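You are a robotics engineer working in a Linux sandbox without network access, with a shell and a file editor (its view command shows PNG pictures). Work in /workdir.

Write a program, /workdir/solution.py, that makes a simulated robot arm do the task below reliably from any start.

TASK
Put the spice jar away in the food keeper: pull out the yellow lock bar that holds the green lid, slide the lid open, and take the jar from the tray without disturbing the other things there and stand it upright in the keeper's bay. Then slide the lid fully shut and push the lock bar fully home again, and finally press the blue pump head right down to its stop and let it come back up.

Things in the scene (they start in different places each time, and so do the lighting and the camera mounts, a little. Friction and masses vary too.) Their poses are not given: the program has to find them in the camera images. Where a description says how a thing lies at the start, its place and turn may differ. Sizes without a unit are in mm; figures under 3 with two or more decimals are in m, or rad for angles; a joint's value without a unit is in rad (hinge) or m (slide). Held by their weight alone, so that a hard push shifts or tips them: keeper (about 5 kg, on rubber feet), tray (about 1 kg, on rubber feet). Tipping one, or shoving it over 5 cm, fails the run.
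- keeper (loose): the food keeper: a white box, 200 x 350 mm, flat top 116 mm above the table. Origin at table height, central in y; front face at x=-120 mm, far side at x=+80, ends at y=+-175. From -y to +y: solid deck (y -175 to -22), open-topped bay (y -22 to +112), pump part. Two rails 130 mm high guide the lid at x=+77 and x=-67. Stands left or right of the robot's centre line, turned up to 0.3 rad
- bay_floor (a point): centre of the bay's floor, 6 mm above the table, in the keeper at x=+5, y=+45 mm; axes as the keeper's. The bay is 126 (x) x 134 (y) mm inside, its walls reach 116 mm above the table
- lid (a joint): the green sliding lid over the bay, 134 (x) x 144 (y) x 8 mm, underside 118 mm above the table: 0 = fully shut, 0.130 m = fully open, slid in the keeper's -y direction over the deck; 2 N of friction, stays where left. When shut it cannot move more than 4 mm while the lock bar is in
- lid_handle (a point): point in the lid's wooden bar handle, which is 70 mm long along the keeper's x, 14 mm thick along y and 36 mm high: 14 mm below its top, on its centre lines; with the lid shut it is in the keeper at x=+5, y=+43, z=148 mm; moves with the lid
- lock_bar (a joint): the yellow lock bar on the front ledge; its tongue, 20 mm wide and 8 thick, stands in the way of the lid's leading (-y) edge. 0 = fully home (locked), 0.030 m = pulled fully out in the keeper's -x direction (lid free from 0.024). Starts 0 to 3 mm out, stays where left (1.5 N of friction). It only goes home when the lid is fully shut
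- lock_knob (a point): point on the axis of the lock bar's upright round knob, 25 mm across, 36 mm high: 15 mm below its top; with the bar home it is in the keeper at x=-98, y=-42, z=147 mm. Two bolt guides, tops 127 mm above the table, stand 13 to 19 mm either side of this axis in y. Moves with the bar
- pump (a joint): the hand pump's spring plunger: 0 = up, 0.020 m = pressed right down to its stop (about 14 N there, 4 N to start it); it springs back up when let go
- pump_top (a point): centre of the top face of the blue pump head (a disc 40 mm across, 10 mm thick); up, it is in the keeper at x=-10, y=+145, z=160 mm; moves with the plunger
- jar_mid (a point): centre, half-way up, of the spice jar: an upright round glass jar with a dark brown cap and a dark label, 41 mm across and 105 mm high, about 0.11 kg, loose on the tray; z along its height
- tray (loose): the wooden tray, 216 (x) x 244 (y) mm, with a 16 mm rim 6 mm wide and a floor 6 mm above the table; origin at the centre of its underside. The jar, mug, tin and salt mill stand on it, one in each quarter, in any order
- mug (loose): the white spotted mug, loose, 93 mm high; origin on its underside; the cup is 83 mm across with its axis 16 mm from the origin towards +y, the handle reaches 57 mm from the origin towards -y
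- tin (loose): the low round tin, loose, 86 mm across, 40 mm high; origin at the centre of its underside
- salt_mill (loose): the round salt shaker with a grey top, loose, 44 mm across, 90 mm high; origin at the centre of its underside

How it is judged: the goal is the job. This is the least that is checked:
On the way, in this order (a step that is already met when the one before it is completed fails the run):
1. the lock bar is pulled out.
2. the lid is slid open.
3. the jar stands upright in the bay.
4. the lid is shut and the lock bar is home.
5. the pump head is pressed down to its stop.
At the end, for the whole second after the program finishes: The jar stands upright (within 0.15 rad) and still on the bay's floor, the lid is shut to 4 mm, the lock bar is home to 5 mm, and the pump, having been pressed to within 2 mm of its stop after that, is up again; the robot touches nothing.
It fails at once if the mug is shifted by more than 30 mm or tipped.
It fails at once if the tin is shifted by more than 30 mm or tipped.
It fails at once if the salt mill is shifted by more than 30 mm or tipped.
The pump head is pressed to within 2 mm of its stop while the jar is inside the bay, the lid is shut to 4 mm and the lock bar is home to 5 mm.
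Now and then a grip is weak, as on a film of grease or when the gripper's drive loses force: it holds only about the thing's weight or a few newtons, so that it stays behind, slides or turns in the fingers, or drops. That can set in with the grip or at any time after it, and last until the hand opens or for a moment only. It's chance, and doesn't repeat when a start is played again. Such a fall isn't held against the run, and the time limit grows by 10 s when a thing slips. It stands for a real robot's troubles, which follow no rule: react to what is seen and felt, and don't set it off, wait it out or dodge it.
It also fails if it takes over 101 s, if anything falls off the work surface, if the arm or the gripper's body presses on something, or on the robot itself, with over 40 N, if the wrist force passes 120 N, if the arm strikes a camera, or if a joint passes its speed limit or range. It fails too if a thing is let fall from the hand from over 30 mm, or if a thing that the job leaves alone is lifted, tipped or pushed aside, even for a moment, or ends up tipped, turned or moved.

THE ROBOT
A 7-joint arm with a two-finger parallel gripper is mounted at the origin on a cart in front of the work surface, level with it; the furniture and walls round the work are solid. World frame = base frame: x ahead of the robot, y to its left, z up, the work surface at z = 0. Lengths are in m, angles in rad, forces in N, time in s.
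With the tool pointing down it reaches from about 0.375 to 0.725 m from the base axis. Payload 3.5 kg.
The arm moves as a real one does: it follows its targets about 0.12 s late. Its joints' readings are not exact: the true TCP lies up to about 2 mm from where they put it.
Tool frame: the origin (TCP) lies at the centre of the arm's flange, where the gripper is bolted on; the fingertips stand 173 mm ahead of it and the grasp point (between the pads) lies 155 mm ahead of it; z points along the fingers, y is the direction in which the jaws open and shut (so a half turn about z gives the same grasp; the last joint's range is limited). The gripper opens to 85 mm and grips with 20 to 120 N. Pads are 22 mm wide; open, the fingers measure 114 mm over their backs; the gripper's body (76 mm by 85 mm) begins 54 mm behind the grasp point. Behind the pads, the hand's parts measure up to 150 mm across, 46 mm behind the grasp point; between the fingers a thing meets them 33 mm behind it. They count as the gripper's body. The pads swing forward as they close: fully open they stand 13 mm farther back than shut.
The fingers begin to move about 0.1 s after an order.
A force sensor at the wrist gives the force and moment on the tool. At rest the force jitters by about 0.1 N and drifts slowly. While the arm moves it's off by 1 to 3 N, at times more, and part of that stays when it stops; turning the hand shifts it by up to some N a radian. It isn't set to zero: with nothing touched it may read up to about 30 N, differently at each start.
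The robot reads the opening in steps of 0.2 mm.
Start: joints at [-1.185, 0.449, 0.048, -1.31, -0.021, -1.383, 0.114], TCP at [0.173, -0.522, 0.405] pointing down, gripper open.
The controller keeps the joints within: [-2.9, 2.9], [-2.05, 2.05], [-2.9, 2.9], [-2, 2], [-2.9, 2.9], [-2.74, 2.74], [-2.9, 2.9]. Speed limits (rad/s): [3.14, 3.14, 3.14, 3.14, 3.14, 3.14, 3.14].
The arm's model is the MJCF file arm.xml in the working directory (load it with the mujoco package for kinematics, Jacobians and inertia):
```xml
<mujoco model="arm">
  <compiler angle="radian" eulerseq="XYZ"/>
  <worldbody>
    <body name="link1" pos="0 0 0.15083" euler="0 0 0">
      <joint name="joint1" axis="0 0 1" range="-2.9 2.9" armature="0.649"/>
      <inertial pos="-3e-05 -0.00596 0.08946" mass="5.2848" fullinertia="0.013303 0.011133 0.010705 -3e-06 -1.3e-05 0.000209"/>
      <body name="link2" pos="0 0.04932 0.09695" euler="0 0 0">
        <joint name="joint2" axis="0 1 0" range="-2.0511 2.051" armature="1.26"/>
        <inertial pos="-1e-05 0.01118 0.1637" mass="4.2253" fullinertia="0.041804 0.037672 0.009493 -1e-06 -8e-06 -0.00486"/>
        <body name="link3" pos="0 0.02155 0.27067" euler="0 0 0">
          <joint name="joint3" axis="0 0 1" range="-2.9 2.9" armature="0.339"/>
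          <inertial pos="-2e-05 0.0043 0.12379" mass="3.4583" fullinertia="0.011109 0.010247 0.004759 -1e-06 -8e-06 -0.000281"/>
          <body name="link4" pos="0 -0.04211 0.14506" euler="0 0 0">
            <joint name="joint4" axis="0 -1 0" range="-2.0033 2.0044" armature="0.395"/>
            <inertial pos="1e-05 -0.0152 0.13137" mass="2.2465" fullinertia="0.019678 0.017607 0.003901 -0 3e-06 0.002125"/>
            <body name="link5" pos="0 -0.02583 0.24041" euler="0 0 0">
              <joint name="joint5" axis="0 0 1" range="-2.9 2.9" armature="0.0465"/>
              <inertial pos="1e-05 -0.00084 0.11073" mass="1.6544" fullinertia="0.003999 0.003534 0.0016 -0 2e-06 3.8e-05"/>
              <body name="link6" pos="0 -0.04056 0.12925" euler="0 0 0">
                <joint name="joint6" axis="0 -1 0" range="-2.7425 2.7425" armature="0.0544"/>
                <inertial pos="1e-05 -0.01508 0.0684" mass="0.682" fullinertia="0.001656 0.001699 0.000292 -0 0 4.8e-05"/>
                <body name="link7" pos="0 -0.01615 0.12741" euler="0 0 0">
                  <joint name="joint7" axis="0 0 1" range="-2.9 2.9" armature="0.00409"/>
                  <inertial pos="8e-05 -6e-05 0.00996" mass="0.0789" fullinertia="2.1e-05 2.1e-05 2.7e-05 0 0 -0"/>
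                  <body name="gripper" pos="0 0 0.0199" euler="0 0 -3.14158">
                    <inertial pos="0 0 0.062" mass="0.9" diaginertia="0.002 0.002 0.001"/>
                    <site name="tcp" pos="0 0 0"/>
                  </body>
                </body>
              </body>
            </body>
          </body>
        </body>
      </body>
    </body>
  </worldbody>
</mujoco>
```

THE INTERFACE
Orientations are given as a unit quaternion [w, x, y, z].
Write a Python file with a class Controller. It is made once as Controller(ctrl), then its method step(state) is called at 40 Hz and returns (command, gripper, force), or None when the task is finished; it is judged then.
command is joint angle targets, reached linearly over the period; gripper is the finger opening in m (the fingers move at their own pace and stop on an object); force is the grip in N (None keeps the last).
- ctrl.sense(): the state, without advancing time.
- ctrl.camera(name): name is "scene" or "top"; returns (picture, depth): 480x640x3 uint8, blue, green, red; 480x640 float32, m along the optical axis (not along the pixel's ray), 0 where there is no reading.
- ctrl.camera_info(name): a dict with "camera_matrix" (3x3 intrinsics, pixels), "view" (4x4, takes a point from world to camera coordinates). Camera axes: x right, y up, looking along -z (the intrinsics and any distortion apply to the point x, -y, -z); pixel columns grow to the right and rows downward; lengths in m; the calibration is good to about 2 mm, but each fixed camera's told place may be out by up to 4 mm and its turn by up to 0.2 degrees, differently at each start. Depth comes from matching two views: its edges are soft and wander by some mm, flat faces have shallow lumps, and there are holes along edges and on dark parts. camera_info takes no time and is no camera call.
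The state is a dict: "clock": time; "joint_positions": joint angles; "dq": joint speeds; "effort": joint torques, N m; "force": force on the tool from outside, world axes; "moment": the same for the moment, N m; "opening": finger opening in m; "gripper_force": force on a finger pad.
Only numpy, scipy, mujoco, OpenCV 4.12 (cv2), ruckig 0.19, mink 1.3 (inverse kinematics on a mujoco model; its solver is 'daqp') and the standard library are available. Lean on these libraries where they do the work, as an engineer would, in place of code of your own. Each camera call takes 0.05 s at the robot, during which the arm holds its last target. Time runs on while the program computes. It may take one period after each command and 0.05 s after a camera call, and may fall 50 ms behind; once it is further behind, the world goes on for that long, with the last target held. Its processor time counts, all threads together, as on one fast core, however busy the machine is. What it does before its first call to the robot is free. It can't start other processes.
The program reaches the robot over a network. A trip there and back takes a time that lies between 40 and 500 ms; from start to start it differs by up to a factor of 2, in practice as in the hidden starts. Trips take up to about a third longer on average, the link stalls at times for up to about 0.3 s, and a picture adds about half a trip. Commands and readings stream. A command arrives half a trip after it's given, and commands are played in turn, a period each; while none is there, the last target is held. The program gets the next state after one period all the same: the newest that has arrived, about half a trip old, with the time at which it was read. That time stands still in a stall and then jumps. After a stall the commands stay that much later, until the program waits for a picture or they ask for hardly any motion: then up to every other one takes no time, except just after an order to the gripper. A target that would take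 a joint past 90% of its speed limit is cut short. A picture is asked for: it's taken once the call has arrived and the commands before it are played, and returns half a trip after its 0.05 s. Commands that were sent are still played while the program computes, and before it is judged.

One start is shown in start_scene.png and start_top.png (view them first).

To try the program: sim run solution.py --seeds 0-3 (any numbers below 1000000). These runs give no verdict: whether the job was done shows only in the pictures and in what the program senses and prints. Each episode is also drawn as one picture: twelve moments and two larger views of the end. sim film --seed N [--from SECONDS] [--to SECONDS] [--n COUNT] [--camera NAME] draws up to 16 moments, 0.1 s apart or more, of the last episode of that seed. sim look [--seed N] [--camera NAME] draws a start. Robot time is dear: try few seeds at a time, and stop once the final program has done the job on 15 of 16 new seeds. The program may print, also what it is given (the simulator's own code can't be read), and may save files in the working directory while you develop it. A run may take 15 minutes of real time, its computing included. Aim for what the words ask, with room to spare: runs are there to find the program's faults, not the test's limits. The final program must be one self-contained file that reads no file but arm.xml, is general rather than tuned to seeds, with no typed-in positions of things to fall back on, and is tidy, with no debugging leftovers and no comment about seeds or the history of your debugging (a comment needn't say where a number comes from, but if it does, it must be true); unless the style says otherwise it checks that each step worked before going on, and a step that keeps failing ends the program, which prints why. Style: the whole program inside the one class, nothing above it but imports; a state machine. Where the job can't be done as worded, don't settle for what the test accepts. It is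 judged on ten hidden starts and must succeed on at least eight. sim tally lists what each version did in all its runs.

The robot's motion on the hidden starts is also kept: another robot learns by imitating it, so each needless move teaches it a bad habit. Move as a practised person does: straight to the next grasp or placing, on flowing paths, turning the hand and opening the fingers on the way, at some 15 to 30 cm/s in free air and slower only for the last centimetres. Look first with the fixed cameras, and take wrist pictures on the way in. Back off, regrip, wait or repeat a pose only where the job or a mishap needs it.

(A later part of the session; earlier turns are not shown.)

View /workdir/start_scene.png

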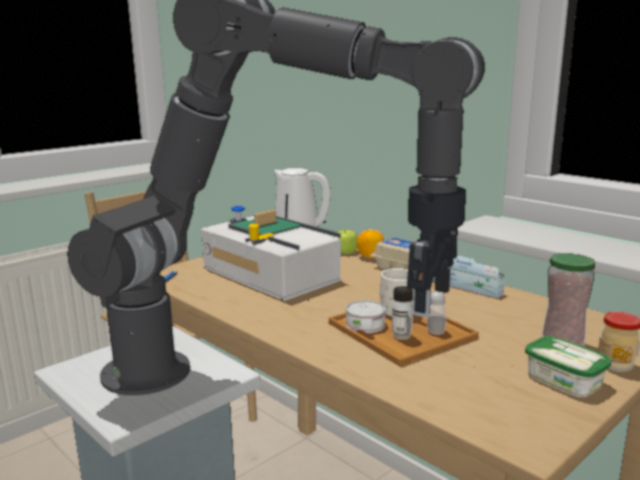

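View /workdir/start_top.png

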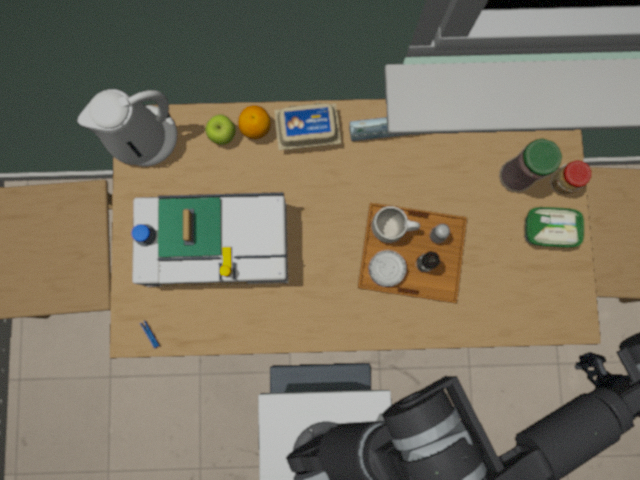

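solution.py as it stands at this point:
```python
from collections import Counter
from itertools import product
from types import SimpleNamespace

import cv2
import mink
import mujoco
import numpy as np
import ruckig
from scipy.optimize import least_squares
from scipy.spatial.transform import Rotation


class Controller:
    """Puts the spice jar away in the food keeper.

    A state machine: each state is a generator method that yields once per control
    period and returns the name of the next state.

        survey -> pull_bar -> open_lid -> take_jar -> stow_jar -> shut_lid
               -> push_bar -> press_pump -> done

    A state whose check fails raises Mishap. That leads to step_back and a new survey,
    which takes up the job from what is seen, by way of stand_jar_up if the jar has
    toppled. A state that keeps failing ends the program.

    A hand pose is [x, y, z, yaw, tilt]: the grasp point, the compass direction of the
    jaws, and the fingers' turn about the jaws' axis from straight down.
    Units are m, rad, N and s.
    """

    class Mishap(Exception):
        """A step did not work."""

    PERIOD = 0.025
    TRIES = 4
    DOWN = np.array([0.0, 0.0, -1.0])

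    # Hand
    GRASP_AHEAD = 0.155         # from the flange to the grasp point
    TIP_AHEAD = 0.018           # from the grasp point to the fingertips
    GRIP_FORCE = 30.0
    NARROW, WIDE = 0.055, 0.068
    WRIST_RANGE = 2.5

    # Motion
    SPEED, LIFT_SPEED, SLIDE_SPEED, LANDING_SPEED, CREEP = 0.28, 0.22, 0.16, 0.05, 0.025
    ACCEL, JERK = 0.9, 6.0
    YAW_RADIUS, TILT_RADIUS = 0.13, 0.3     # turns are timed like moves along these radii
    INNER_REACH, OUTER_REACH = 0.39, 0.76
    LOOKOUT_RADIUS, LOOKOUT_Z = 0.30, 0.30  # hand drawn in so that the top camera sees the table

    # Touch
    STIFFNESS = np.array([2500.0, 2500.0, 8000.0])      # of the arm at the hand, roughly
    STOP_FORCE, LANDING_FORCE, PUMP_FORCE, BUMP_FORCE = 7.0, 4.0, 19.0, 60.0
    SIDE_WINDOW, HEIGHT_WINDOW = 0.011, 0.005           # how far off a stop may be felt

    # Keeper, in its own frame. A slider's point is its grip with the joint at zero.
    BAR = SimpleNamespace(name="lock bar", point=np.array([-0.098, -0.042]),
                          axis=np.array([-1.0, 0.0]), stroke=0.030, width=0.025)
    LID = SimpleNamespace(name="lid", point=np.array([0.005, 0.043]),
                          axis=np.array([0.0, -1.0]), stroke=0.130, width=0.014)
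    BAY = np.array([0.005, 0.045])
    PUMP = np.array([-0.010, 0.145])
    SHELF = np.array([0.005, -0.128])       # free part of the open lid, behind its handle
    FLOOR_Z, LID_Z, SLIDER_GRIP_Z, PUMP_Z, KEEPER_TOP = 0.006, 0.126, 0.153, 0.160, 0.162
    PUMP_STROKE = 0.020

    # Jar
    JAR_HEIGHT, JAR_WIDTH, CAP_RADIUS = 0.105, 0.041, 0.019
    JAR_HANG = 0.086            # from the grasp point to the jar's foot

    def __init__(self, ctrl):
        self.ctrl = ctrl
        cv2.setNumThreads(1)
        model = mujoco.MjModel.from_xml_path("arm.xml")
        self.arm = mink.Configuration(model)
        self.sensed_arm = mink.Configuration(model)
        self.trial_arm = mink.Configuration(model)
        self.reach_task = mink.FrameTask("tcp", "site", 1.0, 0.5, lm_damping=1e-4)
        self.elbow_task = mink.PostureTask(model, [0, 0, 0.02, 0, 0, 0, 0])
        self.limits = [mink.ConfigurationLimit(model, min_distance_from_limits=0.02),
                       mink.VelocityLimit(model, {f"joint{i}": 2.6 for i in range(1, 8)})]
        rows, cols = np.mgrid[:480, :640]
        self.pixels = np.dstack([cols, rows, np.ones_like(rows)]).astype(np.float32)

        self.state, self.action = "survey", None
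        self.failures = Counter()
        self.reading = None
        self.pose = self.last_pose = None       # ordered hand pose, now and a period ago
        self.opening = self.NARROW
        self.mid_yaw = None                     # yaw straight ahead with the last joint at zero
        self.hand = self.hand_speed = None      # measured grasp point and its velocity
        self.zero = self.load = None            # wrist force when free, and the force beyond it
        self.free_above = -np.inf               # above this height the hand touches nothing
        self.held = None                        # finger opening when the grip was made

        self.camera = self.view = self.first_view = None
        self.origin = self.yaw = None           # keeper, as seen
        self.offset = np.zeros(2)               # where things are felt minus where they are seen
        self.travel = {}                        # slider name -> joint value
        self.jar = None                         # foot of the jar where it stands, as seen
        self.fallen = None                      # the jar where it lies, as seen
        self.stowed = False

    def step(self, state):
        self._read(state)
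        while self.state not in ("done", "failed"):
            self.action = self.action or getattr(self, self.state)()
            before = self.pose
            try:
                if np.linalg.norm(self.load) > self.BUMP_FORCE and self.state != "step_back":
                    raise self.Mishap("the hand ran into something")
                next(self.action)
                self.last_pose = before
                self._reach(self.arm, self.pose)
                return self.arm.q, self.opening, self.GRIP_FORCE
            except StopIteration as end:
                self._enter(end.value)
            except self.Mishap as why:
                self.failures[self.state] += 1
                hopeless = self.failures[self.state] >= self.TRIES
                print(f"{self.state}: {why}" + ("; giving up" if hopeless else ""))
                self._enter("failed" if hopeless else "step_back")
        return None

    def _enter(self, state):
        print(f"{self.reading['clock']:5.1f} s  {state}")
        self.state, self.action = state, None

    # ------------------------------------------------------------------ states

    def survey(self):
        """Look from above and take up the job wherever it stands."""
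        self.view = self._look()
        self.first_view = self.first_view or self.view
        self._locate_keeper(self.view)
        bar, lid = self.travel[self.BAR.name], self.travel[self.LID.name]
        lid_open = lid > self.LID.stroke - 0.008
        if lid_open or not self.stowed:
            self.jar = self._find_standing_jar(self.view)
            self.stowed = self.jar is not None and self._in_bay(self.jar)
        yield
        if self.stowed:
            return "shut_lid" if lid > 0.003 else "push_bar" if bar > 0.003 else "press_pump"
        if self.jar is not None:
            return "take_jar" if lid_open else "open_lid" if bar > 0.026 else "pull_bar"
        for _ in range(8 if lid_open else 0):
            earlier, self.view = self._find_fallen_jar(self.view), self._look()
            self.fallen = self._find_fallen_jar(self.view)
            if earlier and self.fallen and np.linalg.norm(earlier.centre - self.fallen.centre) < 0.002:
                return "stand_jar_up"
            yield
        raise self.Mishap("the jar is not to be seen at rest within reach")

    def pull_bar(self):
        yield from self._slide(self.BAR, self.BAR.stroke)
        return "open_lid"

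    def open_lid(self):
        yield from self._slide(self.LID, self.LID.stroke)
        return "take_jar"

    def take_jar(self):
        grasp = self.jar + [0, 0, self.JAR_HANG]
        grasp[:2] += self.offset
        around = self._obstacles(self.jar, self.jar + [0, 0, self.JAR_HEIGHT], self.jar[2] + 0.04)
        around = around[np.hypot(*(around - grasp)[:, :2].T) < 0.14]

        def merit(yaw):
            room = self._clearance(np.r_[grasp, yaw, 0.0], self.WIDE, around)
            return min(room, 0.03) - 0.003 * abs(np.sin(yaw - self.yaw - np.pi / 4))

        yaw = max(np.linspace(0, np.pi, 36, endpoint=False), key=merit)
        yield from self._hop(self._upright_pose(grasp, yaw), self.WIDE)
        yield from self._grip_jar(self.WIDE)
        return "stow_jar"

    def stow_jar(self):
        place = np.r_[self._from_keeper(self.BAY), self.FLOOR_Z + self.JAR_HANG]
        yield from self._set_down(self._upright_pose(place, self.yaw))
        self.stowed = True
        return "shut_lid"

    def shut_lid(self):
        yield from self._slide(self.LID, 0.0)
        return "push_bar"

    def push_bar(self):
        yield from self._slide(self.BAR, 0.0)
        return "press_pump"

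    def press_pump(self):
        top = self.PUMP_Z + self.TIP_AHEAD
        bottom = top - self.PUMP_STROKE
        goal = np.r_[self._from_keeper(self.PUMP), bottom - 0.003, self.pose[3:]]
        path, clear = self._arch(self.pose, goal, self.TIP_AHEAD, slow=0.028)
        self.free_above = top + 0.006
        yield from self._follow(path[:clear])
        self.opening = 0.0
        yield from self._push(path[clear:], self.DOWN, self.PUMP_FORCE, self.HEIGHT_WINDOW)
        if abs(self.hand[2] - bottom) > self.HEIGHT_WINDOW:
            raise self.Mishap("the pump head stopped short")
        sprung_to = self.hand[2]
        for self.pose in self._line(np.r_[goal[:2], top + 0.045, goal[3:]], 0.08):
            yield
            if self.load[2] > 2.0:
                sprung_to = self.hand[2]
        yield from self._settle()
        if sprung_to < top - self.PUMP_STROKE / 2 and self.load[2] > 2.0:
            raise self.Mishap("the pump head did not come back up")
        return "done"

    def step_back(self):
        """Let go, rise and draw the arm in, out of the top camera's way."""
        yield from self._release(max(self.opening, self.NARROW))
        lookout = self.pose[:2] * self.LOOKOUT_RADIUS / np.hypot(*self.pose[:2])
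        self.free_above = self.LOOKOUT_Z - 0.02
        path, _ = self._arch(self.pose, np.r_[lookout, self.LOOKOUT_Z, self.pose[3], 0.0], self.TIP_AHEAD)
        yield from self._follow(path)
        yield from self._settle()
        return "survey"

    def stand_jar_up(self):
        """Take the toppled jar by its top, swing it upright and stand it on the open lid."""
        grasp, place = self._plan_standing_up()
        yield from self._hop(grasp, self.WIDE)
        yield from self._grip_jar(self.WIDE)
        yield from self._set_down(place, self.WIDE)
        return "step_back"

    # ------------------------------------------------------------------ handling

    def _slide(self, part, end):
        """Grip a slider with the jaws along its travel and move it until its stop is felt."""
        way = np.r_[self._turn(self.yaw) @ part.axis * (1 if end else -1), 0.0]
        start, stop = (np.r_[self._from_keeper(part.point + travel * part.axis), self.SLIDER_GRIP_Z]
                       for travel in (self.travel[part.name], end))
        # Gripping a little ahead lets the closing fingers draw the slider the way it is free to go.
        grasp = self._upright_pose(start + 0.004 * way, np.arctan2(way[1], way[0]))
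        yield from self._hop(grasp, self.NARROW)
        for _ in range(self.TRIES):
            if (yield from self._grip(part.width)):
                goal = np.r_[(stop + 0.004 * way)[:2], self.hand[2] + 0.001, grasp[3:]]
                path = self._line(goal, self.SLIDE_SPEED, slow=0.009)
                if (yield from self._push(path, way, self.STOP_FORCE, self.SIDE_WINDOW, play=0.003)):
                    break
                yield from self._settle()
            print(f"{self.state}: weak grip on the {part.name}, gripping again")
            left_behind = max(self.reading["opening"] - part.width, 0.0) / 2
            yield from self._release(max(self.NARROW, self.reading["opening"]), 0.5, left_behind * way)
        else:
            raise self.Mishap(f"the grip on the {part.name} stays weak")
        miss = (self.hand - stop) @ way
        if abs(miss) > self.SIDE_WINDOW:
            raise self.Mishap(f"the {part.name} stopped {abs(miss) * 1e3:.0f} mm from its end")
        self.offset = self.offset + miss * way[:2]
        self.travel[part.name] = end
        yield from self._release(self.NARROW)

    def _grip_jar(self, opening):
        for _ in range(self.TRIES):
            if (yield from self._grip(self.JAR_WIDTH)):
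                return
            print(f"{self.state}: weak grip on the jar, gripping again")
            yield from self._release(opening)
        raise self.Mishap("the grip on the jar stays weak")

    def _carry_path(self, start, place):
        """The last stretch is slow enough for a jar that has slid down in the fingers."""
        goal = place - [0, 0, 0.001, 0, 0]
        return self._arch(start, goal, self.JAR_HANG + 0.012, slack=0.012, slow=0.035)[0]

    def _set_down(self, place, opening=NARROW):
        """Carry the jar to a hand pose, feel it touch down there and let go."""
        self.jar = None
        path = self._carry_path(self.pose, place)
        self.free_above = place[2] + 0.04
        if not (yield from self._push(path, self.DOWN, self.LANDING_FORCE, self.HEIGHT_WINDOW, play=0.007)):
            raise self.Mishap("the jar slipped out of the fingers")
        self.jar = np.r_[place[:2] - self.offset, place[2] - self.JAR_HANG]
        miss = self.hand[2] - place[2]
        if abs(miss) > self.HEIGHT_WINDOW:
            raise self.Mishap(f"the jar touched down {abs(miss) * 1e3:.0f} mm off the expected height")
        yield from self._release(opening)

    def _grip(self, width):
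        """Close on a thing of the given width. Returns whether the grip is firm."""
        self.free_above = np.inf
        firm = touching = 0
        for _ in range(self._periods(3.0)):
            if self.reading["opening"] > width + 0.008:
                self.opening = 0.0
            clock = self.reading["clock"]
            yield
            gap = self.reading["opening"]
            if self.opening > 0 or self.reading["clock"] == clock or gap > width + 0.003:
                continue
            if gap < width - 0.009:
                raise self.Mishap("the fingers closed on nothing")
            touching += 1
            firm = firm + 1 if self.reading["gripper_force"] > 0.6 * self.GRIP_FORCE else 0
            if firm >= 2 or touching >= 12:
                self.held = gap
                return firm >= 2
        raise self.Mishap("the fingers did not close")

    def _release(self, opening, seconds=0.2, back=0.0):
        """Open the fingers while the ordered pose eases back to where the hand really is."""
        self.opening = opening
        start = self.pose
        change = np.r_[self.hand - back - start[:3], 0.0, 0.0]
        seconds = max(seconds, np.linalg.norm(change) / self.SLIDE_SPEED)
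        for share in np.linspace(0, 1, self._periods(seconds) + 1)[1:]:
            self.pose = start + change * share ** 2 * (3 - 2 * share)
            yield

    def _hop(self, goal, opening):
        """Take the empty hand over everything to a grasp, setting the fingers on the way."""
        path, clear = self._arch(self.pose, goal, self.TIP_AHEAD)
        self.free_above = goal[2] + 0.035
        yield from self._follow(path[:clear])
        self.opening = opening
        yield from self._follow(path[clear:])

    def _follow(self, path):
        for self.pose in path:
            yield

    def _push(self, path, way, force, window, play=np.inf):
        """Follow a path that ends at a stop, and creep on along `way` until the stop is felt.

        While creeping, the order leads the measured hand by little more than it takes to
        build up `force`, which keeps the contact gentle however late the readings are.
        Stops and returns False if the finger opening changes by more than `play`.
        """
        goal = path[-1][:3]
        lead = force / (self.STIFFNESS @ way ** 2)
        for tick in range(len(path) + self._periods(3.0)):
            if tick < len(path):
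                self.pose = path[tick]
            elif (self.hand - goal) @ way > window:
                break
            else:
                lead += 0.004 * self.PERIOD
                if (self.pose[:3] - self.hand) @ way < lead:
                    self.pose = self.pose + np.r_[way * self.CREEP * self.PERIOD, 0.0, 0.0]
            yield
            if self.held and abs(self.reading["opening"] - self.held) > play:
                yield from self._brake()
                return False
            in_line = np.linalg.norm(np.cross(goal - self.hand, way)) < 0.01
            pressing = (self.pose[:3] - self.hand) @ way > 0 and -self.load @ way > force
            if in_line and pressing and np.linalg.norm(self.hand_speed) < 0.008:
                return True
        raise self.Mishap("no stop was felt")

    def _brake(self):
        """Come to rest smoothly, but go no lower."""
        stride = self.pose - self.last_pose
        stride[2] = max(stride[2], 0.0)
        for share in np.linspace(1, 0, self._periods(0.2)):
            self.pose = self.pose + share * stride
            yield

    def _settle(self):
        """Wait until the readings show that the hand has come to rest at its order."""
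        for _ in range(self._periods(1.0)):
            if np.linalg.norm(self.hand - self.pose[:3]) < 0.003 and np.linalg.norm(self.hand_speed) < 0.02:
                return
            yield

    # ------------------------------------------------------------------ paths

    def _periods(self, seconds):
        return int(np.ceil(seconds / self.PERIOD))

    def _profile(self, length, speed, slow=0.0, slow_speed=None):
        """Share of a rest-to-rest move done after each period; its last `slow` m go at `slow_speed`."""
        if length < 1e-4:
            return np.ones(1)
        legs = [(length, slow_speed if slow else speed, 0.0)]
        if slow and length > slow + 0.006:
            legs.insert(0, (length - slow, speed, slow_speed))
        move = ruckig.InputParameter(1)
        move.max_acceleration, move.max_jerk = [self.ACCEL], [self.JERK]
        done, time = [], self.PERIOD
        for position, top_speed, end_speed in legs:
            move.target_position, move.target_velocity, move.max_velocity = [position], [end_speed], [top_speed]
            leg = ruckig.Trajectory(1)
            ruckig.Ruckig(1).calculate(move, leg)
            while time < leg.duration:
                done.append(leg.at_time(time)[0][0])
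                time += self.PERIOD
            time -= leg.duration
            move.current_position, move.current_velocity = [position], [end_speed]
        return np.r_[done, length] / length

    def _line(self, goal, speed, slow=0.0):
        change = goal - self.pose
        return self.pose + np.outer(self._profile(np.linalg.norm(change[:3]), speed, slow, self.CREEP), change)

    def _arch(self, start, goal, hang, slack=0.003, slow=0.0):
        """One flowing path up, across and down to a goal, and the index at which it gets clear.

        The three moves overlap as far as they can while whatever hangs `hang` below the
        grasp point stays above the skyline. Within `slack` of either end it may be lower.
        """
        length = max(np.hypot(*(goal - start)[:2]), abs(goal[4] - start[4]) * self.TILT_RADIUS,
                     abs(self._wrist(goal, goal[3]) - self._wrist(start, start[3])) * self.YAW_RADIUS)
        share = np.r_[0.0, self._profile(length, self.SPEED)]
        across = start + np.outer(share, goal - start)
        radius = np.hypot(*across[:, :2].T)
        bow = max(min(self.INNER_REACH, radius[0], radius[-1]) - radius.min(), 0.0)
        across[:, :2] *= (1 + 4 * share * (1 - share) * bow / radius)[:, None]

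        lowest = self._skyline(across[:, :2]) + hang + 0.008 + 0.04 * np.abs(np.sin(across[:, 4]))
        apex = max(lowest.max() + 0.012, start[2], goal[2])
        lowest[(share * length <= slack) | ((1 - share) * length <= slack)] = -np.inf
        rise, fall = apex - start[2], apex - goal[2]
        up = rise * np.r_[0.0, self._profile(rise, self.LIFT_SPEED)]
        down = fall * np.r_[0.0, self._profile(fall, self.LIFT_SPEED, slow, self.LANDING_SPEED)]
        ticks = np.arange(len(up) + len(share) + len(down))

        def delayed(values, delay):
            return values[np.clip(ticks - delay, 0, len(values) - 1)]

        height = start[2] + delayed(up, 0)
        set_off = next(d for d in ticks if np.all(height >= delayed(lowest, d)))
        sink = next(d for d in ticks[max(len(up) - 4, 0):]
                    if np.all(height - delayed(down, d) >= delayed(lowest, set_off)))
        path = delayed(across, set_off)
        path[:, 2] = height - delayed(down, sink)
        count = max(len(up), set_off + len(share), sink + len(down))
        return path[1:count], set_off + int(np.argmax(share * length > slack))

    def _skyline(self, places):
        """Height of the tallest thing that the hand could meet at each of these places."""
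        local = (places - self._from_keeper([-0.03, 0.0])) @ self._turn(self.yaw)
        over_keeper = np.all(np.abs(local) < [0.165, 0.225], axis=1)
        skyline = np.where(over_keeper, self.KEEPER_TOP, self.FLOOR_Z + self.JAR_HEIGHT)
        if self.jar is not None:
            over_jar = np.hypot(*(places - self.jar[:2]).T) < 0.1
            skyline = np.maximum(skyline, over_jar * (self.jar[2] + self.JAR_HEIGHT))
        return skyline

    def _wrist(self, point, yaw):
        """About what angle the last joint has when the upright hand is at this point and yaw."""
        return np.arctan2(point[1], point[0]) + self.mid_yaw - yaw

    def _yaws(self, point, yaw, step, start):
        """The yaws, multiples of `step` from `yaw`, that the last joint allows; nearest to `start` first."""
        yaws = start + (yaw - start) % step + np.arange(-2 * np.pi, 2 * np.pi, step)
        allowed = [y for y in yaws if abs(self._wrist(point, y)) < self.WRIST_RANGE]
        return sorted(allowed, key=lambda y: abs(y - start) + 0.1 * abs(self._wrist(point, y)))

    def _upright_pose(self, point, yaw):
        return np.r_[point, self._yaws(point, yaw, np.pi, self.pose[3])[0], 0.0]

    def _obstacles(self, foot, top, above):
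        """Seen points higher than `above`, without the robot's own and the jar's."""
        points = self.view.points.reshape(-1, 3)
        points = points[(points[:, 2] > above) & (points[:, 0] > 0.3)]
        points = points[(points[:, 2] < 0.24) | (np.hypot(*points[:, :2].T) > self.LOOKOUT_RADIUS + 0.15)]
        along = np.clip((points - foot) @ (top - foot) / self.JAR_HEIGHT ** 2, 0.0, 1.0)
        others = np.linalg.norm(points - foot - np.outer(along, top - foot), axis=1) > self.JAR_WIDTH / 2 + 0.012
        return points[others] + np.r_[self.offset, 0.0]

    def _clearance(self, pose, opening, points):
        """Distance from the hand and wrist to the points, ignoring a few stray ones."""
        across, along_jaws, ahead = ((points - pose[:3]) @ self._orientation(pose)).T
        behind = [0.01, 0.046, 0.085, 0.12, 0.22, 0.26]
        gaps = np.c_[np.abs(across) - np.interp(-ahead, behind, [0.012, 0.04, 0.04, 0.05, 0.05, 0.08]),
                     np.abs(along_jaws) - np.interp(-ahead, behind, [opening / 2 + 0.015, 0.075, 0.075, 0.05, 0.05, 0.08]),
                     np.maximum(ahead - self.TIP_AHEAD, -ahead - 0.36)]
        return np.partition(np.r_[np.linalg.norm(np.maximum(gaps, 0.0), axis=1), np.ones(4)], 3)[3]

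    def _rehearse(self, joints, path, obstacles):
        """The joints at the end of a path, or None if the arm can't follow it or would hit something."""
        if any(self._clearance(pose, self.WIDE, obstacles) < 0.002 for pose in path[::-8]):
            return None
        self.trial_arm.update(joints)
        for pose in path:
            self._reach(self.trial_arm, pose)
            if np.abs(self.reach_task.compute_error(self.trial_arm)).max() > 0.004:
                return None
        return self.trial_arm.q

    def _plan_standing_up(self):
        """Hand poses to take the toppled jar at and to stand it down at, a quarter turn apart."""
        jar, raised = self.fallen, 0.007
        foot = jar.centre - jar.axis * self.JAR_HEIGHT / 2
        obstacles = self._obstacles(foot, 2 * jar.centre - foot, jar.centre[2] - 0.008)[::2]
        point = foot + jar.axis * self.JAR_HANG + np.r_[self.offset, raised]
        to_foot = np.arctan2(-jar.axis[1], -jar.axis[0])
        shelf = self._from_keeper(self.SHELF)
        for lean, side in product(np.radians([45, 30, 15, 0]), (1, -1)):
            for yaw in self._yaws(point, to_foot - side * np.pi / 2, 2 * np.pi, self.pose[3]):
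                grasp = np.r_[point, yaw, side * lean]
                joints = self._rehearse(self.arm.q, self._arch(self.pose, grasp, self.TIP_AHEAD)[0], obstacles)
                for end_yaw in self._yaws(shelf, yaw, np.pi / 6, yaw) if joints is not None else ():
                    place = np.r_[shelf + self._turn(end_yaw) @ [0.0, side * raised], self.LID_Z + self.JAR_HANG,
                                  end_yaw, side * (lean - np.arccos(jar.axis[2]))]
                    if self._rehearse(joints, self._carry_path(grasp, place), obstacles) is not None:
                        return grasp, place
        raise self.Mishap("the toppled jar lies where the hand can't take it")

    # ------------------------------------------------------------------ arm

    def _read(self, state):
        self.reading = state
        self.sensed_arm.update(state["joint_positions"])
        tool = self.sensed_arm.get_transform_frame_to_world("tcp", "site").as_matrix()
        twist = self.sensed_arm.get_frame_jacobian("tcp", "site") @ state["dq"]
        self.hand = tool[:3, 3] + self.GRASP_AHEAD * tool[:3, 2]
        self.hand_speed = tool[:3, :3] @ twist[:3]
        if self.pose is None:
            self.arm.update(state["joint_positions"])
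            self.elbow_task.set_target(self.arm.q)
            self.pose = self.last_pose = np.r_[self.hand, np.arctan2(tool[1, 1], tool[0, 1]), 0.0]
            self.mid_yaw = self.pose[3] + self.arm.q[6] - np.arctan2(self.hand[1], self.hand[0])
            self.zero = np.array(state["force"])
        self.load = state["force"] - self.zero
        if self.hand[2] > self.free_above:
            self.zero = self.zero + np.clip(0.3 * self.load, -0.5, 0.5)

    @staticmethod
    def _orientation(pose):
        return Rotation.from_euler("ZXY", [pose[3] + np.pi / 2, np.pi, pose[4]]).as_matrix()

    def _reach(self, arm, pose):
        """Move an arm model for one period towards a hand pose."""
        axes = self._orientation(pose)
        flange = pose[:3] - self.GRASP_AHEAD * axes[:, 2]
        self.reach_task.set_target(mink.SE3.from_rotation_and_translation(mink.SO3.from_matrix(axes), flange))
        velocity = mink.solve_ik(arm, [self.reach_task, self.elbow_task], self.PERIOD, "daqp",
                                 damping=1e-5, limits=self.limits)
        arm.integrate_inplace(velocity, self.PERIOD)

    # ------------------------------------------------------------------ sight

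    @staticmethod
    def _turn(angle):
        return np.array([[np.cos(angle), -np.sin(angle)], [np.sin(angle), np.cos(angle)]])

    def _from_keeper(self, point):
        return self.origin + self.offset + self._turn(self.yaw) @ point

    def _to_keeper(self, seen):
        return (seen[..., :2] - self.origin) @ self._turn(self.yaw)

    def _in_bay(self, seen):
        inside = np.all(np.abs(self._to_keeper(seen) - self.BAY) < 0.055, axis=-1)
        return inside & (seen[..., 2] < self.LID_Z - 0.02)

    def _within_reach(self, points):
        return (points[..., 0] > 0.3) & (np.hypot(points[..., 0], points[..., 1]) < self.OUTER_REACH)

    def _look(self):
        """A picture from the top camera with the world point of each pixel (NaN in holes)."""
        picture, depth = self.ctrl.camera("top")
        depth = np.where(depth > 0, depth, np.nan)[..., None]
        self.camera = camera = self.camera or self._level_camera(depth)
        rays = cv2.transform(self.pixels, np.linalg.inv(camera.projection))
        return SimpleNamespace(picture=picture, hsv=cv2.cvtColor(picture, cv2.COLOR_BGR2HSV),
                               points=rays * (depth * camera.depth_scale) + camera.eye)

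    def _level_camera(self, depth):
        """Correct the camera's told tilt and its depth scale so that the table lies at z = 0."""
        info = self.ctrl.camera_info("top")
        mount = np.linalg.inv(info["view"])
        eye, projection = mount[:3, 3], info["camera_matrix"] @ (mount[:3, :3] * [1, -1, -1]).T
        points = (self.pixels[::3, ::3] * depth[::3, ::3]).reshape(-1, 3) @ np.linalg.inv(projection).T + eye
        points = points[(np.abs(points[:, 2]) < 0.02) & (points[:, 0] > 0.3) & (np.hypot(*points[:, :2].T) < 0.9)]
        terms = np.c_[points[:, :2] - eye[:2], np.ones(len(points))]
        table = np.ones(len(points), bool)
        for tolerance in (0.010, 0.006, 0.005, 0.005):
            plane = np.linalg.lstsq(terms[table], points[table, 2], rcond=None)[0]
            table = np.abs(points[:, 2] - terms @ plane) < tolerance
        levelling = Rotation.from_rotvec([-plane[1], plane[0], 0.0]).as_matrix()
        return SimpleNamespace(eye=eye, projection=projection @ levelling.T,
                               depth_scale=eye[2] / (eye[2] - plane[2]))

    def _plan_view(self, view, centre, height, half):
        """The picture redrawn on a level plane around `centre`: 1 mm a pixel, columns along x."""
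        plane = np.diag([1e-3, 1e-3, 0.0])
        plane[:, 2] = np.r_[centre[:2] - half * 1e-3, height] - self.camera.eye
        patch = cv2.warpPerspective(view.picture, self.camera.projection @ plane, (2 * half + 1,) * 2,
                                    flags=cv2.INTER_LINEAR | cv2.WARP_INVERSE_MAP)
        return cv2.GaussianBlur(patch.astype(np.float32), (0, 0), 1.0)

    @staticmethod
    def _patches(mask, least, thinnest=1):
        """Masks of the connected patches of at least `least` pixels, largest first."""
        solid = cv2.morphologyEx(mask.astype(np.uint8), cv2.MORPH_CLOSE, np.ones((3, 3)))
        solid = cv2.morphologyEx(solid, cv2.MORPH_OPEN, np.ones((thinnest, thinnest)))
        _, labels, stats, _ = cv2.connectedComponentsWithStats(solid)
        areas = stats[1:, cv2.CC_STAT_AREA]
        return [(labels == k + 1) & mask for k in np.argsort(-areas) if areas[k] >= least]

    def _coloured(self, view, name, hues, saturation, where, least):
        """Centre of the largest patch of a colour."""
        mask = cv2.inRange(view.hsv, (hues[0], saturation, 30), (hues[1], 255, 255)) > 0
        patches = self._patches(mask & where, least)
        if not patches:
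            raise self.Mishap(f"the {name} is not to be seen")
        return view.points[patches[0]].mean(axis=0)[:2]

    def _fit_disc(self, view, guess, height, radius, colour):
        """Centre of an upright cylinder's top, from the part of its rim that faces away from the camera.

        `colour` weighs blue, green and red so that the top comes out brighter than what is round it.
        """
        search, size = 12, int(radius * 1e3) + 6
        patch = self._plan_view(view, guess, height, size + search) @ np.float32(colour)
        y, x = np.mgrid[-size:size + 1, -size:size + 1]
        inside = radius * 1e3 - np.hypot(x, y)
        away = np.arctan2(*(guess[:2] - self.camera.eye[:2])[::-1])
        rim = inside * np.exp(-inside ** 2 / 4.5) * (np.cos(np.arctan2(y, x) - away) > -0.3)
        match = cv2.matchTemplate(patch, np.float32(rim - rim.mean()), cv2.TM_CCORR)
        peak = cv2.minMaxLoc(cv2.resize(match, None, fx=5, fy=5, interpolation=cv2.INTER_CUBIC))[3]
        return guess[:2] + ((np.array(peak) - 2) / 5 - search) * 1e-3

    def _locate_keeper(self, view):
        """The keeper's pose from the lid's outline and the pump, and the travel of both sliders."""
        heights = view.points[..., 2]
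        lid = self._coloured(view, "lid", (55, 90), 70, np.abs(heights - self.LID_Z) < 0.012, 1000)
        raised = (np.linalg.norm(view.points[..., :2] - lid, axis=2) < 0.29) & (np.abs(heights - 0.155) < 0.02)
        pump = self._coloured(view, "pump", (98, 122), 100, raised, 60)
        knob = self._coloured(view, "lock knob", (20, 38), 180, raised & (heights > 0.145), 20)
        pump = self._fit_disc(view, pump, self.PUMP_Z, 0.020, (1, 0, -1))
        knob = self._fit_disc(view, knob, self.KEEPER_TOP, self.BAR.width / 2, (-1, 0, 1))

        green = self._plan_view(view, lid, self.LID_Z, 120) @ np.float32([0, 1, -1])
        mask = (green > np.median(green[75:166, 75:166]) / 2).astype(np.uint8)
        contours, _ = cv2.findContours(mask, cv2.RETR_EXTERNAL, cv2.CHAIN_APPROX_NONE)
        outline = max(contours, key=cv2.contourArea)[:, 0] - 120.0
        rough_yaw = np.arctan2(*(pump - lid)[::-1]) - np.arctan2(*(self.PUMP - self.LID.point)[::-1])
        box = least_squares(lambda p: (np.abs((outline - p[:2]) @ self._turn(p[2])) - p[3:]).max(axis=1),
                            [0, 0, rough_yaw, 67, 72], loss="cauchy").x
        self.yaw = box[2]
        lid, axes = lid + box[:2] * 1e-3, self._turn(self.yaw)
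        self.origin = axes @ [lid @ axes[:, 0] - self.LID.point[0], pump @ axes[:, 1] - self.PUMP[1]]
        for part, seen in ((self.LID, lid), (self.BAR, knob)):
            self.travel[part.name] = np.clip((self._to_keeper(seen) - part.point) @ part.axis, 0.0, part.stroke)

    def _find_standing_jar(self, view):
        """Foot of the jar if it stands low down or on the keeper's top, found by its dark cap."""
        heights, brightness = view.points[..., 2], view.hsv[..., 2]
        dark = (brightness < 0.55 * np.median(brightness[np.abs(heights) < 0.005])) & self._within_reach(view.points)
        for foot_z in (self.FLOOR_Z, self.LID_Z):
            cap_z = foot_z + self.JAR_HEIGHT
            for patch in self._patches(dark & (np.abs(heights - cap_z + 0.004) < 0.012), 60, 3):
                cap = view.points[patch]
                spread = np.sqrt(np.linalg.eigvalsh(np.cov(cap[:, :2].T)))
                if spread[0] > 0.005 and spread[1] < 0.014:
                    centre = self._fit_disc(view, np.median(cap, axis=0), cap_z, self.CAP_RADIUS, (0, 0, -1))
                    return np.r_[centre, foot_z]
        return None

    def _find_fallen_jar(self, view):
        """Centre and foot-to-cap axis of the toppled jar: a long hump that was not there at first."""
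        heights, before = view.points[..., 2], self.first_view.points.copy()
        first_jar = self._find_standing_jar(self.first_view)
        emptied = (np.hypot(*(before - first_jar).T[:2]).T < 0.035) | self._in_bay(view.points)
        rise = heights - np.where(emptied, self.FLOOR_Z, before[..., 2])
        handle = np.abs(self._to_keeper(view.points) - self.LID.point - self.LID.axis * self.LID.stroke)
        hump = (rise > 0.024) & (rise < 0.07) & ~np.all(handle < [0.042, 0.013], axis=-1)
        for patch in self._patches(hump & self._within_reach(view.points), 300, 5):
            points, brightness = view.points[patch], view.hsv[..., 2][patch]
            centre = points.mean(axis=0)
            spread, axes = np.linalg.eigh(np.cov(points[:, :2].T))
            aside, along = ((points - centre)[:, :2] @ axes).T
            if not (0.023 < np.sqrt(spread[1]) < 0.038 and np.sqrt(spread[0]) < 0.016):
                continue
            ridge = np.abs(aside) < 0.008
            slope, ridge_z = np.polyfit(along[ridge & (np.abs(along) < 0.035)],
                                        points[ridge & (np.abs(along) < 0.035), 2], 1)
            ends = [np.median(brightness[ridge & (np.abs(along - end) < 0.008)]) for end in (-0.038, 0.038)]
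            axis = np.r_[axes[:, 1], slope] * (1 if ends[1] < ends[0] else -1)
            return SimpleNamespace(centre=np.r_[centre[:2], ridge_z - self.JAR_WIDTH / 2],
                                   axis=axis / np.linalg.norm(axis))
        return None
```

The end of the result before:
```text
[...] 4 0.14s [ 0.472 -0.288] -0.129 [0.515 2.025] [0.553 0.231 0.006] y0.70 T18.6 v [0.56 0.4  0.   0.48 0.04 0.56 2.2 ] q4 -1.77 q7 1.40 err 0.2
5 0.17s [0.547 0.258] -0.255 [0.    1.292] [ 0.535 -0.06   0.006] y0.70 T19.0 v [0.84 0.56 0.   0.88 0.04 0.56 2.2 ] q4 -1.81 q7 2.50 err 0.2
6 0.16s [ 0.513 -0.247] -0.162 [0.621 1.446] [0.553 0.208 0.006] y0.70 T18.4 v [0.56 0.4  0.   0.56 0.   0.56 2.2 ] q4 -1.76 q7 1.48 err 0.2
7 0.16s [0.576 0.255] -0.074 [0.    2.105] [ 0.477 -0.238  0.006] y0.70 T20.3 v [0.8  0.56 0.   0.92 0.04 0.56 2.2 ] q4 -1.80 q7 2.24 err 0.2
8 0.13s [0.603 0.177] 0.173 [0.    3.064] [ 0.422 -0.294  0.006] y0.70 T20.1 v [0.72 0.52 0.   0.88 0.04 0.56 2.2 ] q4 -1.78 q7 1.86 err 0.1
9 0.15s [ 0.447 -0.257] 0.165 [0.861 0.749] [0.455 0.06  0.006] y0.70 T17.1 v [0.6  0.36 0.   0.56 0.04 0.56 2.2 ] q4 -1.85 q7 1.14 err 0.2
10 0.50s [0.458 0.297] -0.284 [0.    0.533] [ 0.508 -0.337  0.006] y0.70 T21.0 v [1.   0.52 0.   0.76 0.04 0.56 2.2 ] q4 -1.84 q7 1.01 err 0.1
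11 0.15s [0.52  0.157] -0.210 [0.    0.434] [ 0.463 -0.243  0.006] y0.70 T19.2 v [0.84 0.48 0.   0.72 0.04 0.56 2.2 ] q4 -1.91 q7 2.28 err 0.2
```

```bash
cd /workdir; python - <<'E'
s=open('solution.py').read()
a=s.index("        sprung_to = self.hand[2]\n        for");b=s.index('        return "done"')
s=s[:a]+'''        for self.pose in self._line(np.r_[goal[:2], top + 0.045, goal[3:]], 0.08):
            yield
            if abs(self.hand[2] - (top + bottom) / 2) < 0.004 and self.load[2] < 2.0:
                raise self.Mishap("the pump head did not follow the fingers back up")
        yield from self._settle()
'''+s[b:]
open('solution.py','w').write(s)
E
echo '{"m":"behind","verify":true}' > dev/mode.json; sim run dev/faults.py --seeds 12
echo '{"m":"high"}' > dev/mode.json; sim run dev/faults.py --seeds 13
echo '{"m":"lay","dir":0.4}' > dev/mode.json; sim run dev/faults.py --seeds 10
```

```text
seed 12: ran (36.99 s, 0.17 s of it while the program computed)
  peaks (forces smoothed over 0.04 s; joint_speed as a share of its limit): {'wrist_N': 22.73, 'joint_speed': 0.79}
  printed:
    LOG /workdir/data/L169157110
      0.2 s  pull_bar
      4.1 s  open_lid
      8.1 s  take_jar
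     10.9 s  stow_jar
    stow_jar: the jar slipped out of the fingers
     11.8 s  step_back
     13.7 s  survey
     14.1 s  take_jar
     16.2 s  stow_jar
     19.9 s  step_back
     22.3 s  survey
     22.6 s  shut_lid
     27.9 s  push_bar
     31.9 s  press_pump
     35.6 s  done
    offset [4.09176719 0.72641296]
seed 12 drawn, picture: /workdir/pics/film_27_12.png
1 run
seed 13: ran (31.63 s, 0.06 s of it while the program computed)
  peaks (forces smoothed over 0.04 s; joint_speed as a share of its limit): {'wrist_N': 100.55, 'joint_speed': 0.7}
  printed:
    LOG /workdir/data/L350622939
      0.2 s  pull_bar
      3.7 s  open_lid
      7.7 s  take_jar
     10.7 s  stow_jar
    held 0.039330000000000004
    stow_jar: the hand ran into something
     15.7 s  step_back
     18.0 s  survey
     18.3 s  shut_lid
     23.1 s  push_bar
     26.6 s  press_pump
     30.2 s  done
    offset [ 0.80953304 -0.61881267]
seed 13 drawn, picture: /workdir/pics/film_28_13.png
1 run
seed 10: ran (43.32 s, 0.54 s of it while the program computed)
  peaks (forces smoothed over 0.04 s; joint_speed as a share of its limit): {'wrist_N': 50.37, 'joint_speed': 0.8}
  printed:
    LOG /workdir/data/L502652285
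      0.3 s  pull_bar
      5.9 s  open_lid
     10.0 s  take_jar
     12.6 s  stow_jar
    spot (np.float64(0.10793496112641535), np.float64(0.6500000000000001), np.float64(-0.10999999999999976))
    stow_jar: staged: jar toppled
     18.9 s  step_back
     21.1 s  survey
     21.4 s  take_jar
     23.8 s  stow_jar
    stow_jar: the jar touched down 6 mm off the expected height
     27.6 s  step_back
     30.0 s  survey
     30.3 s  shut_lid
     34.5 s  push_bar
     37.9 s  press_pump
     41.9 s  done
    offset [-3.64885243  4.04885589]
seed 10 drawn, picture: /workdir/pics/film_29_10.png
1 run
```

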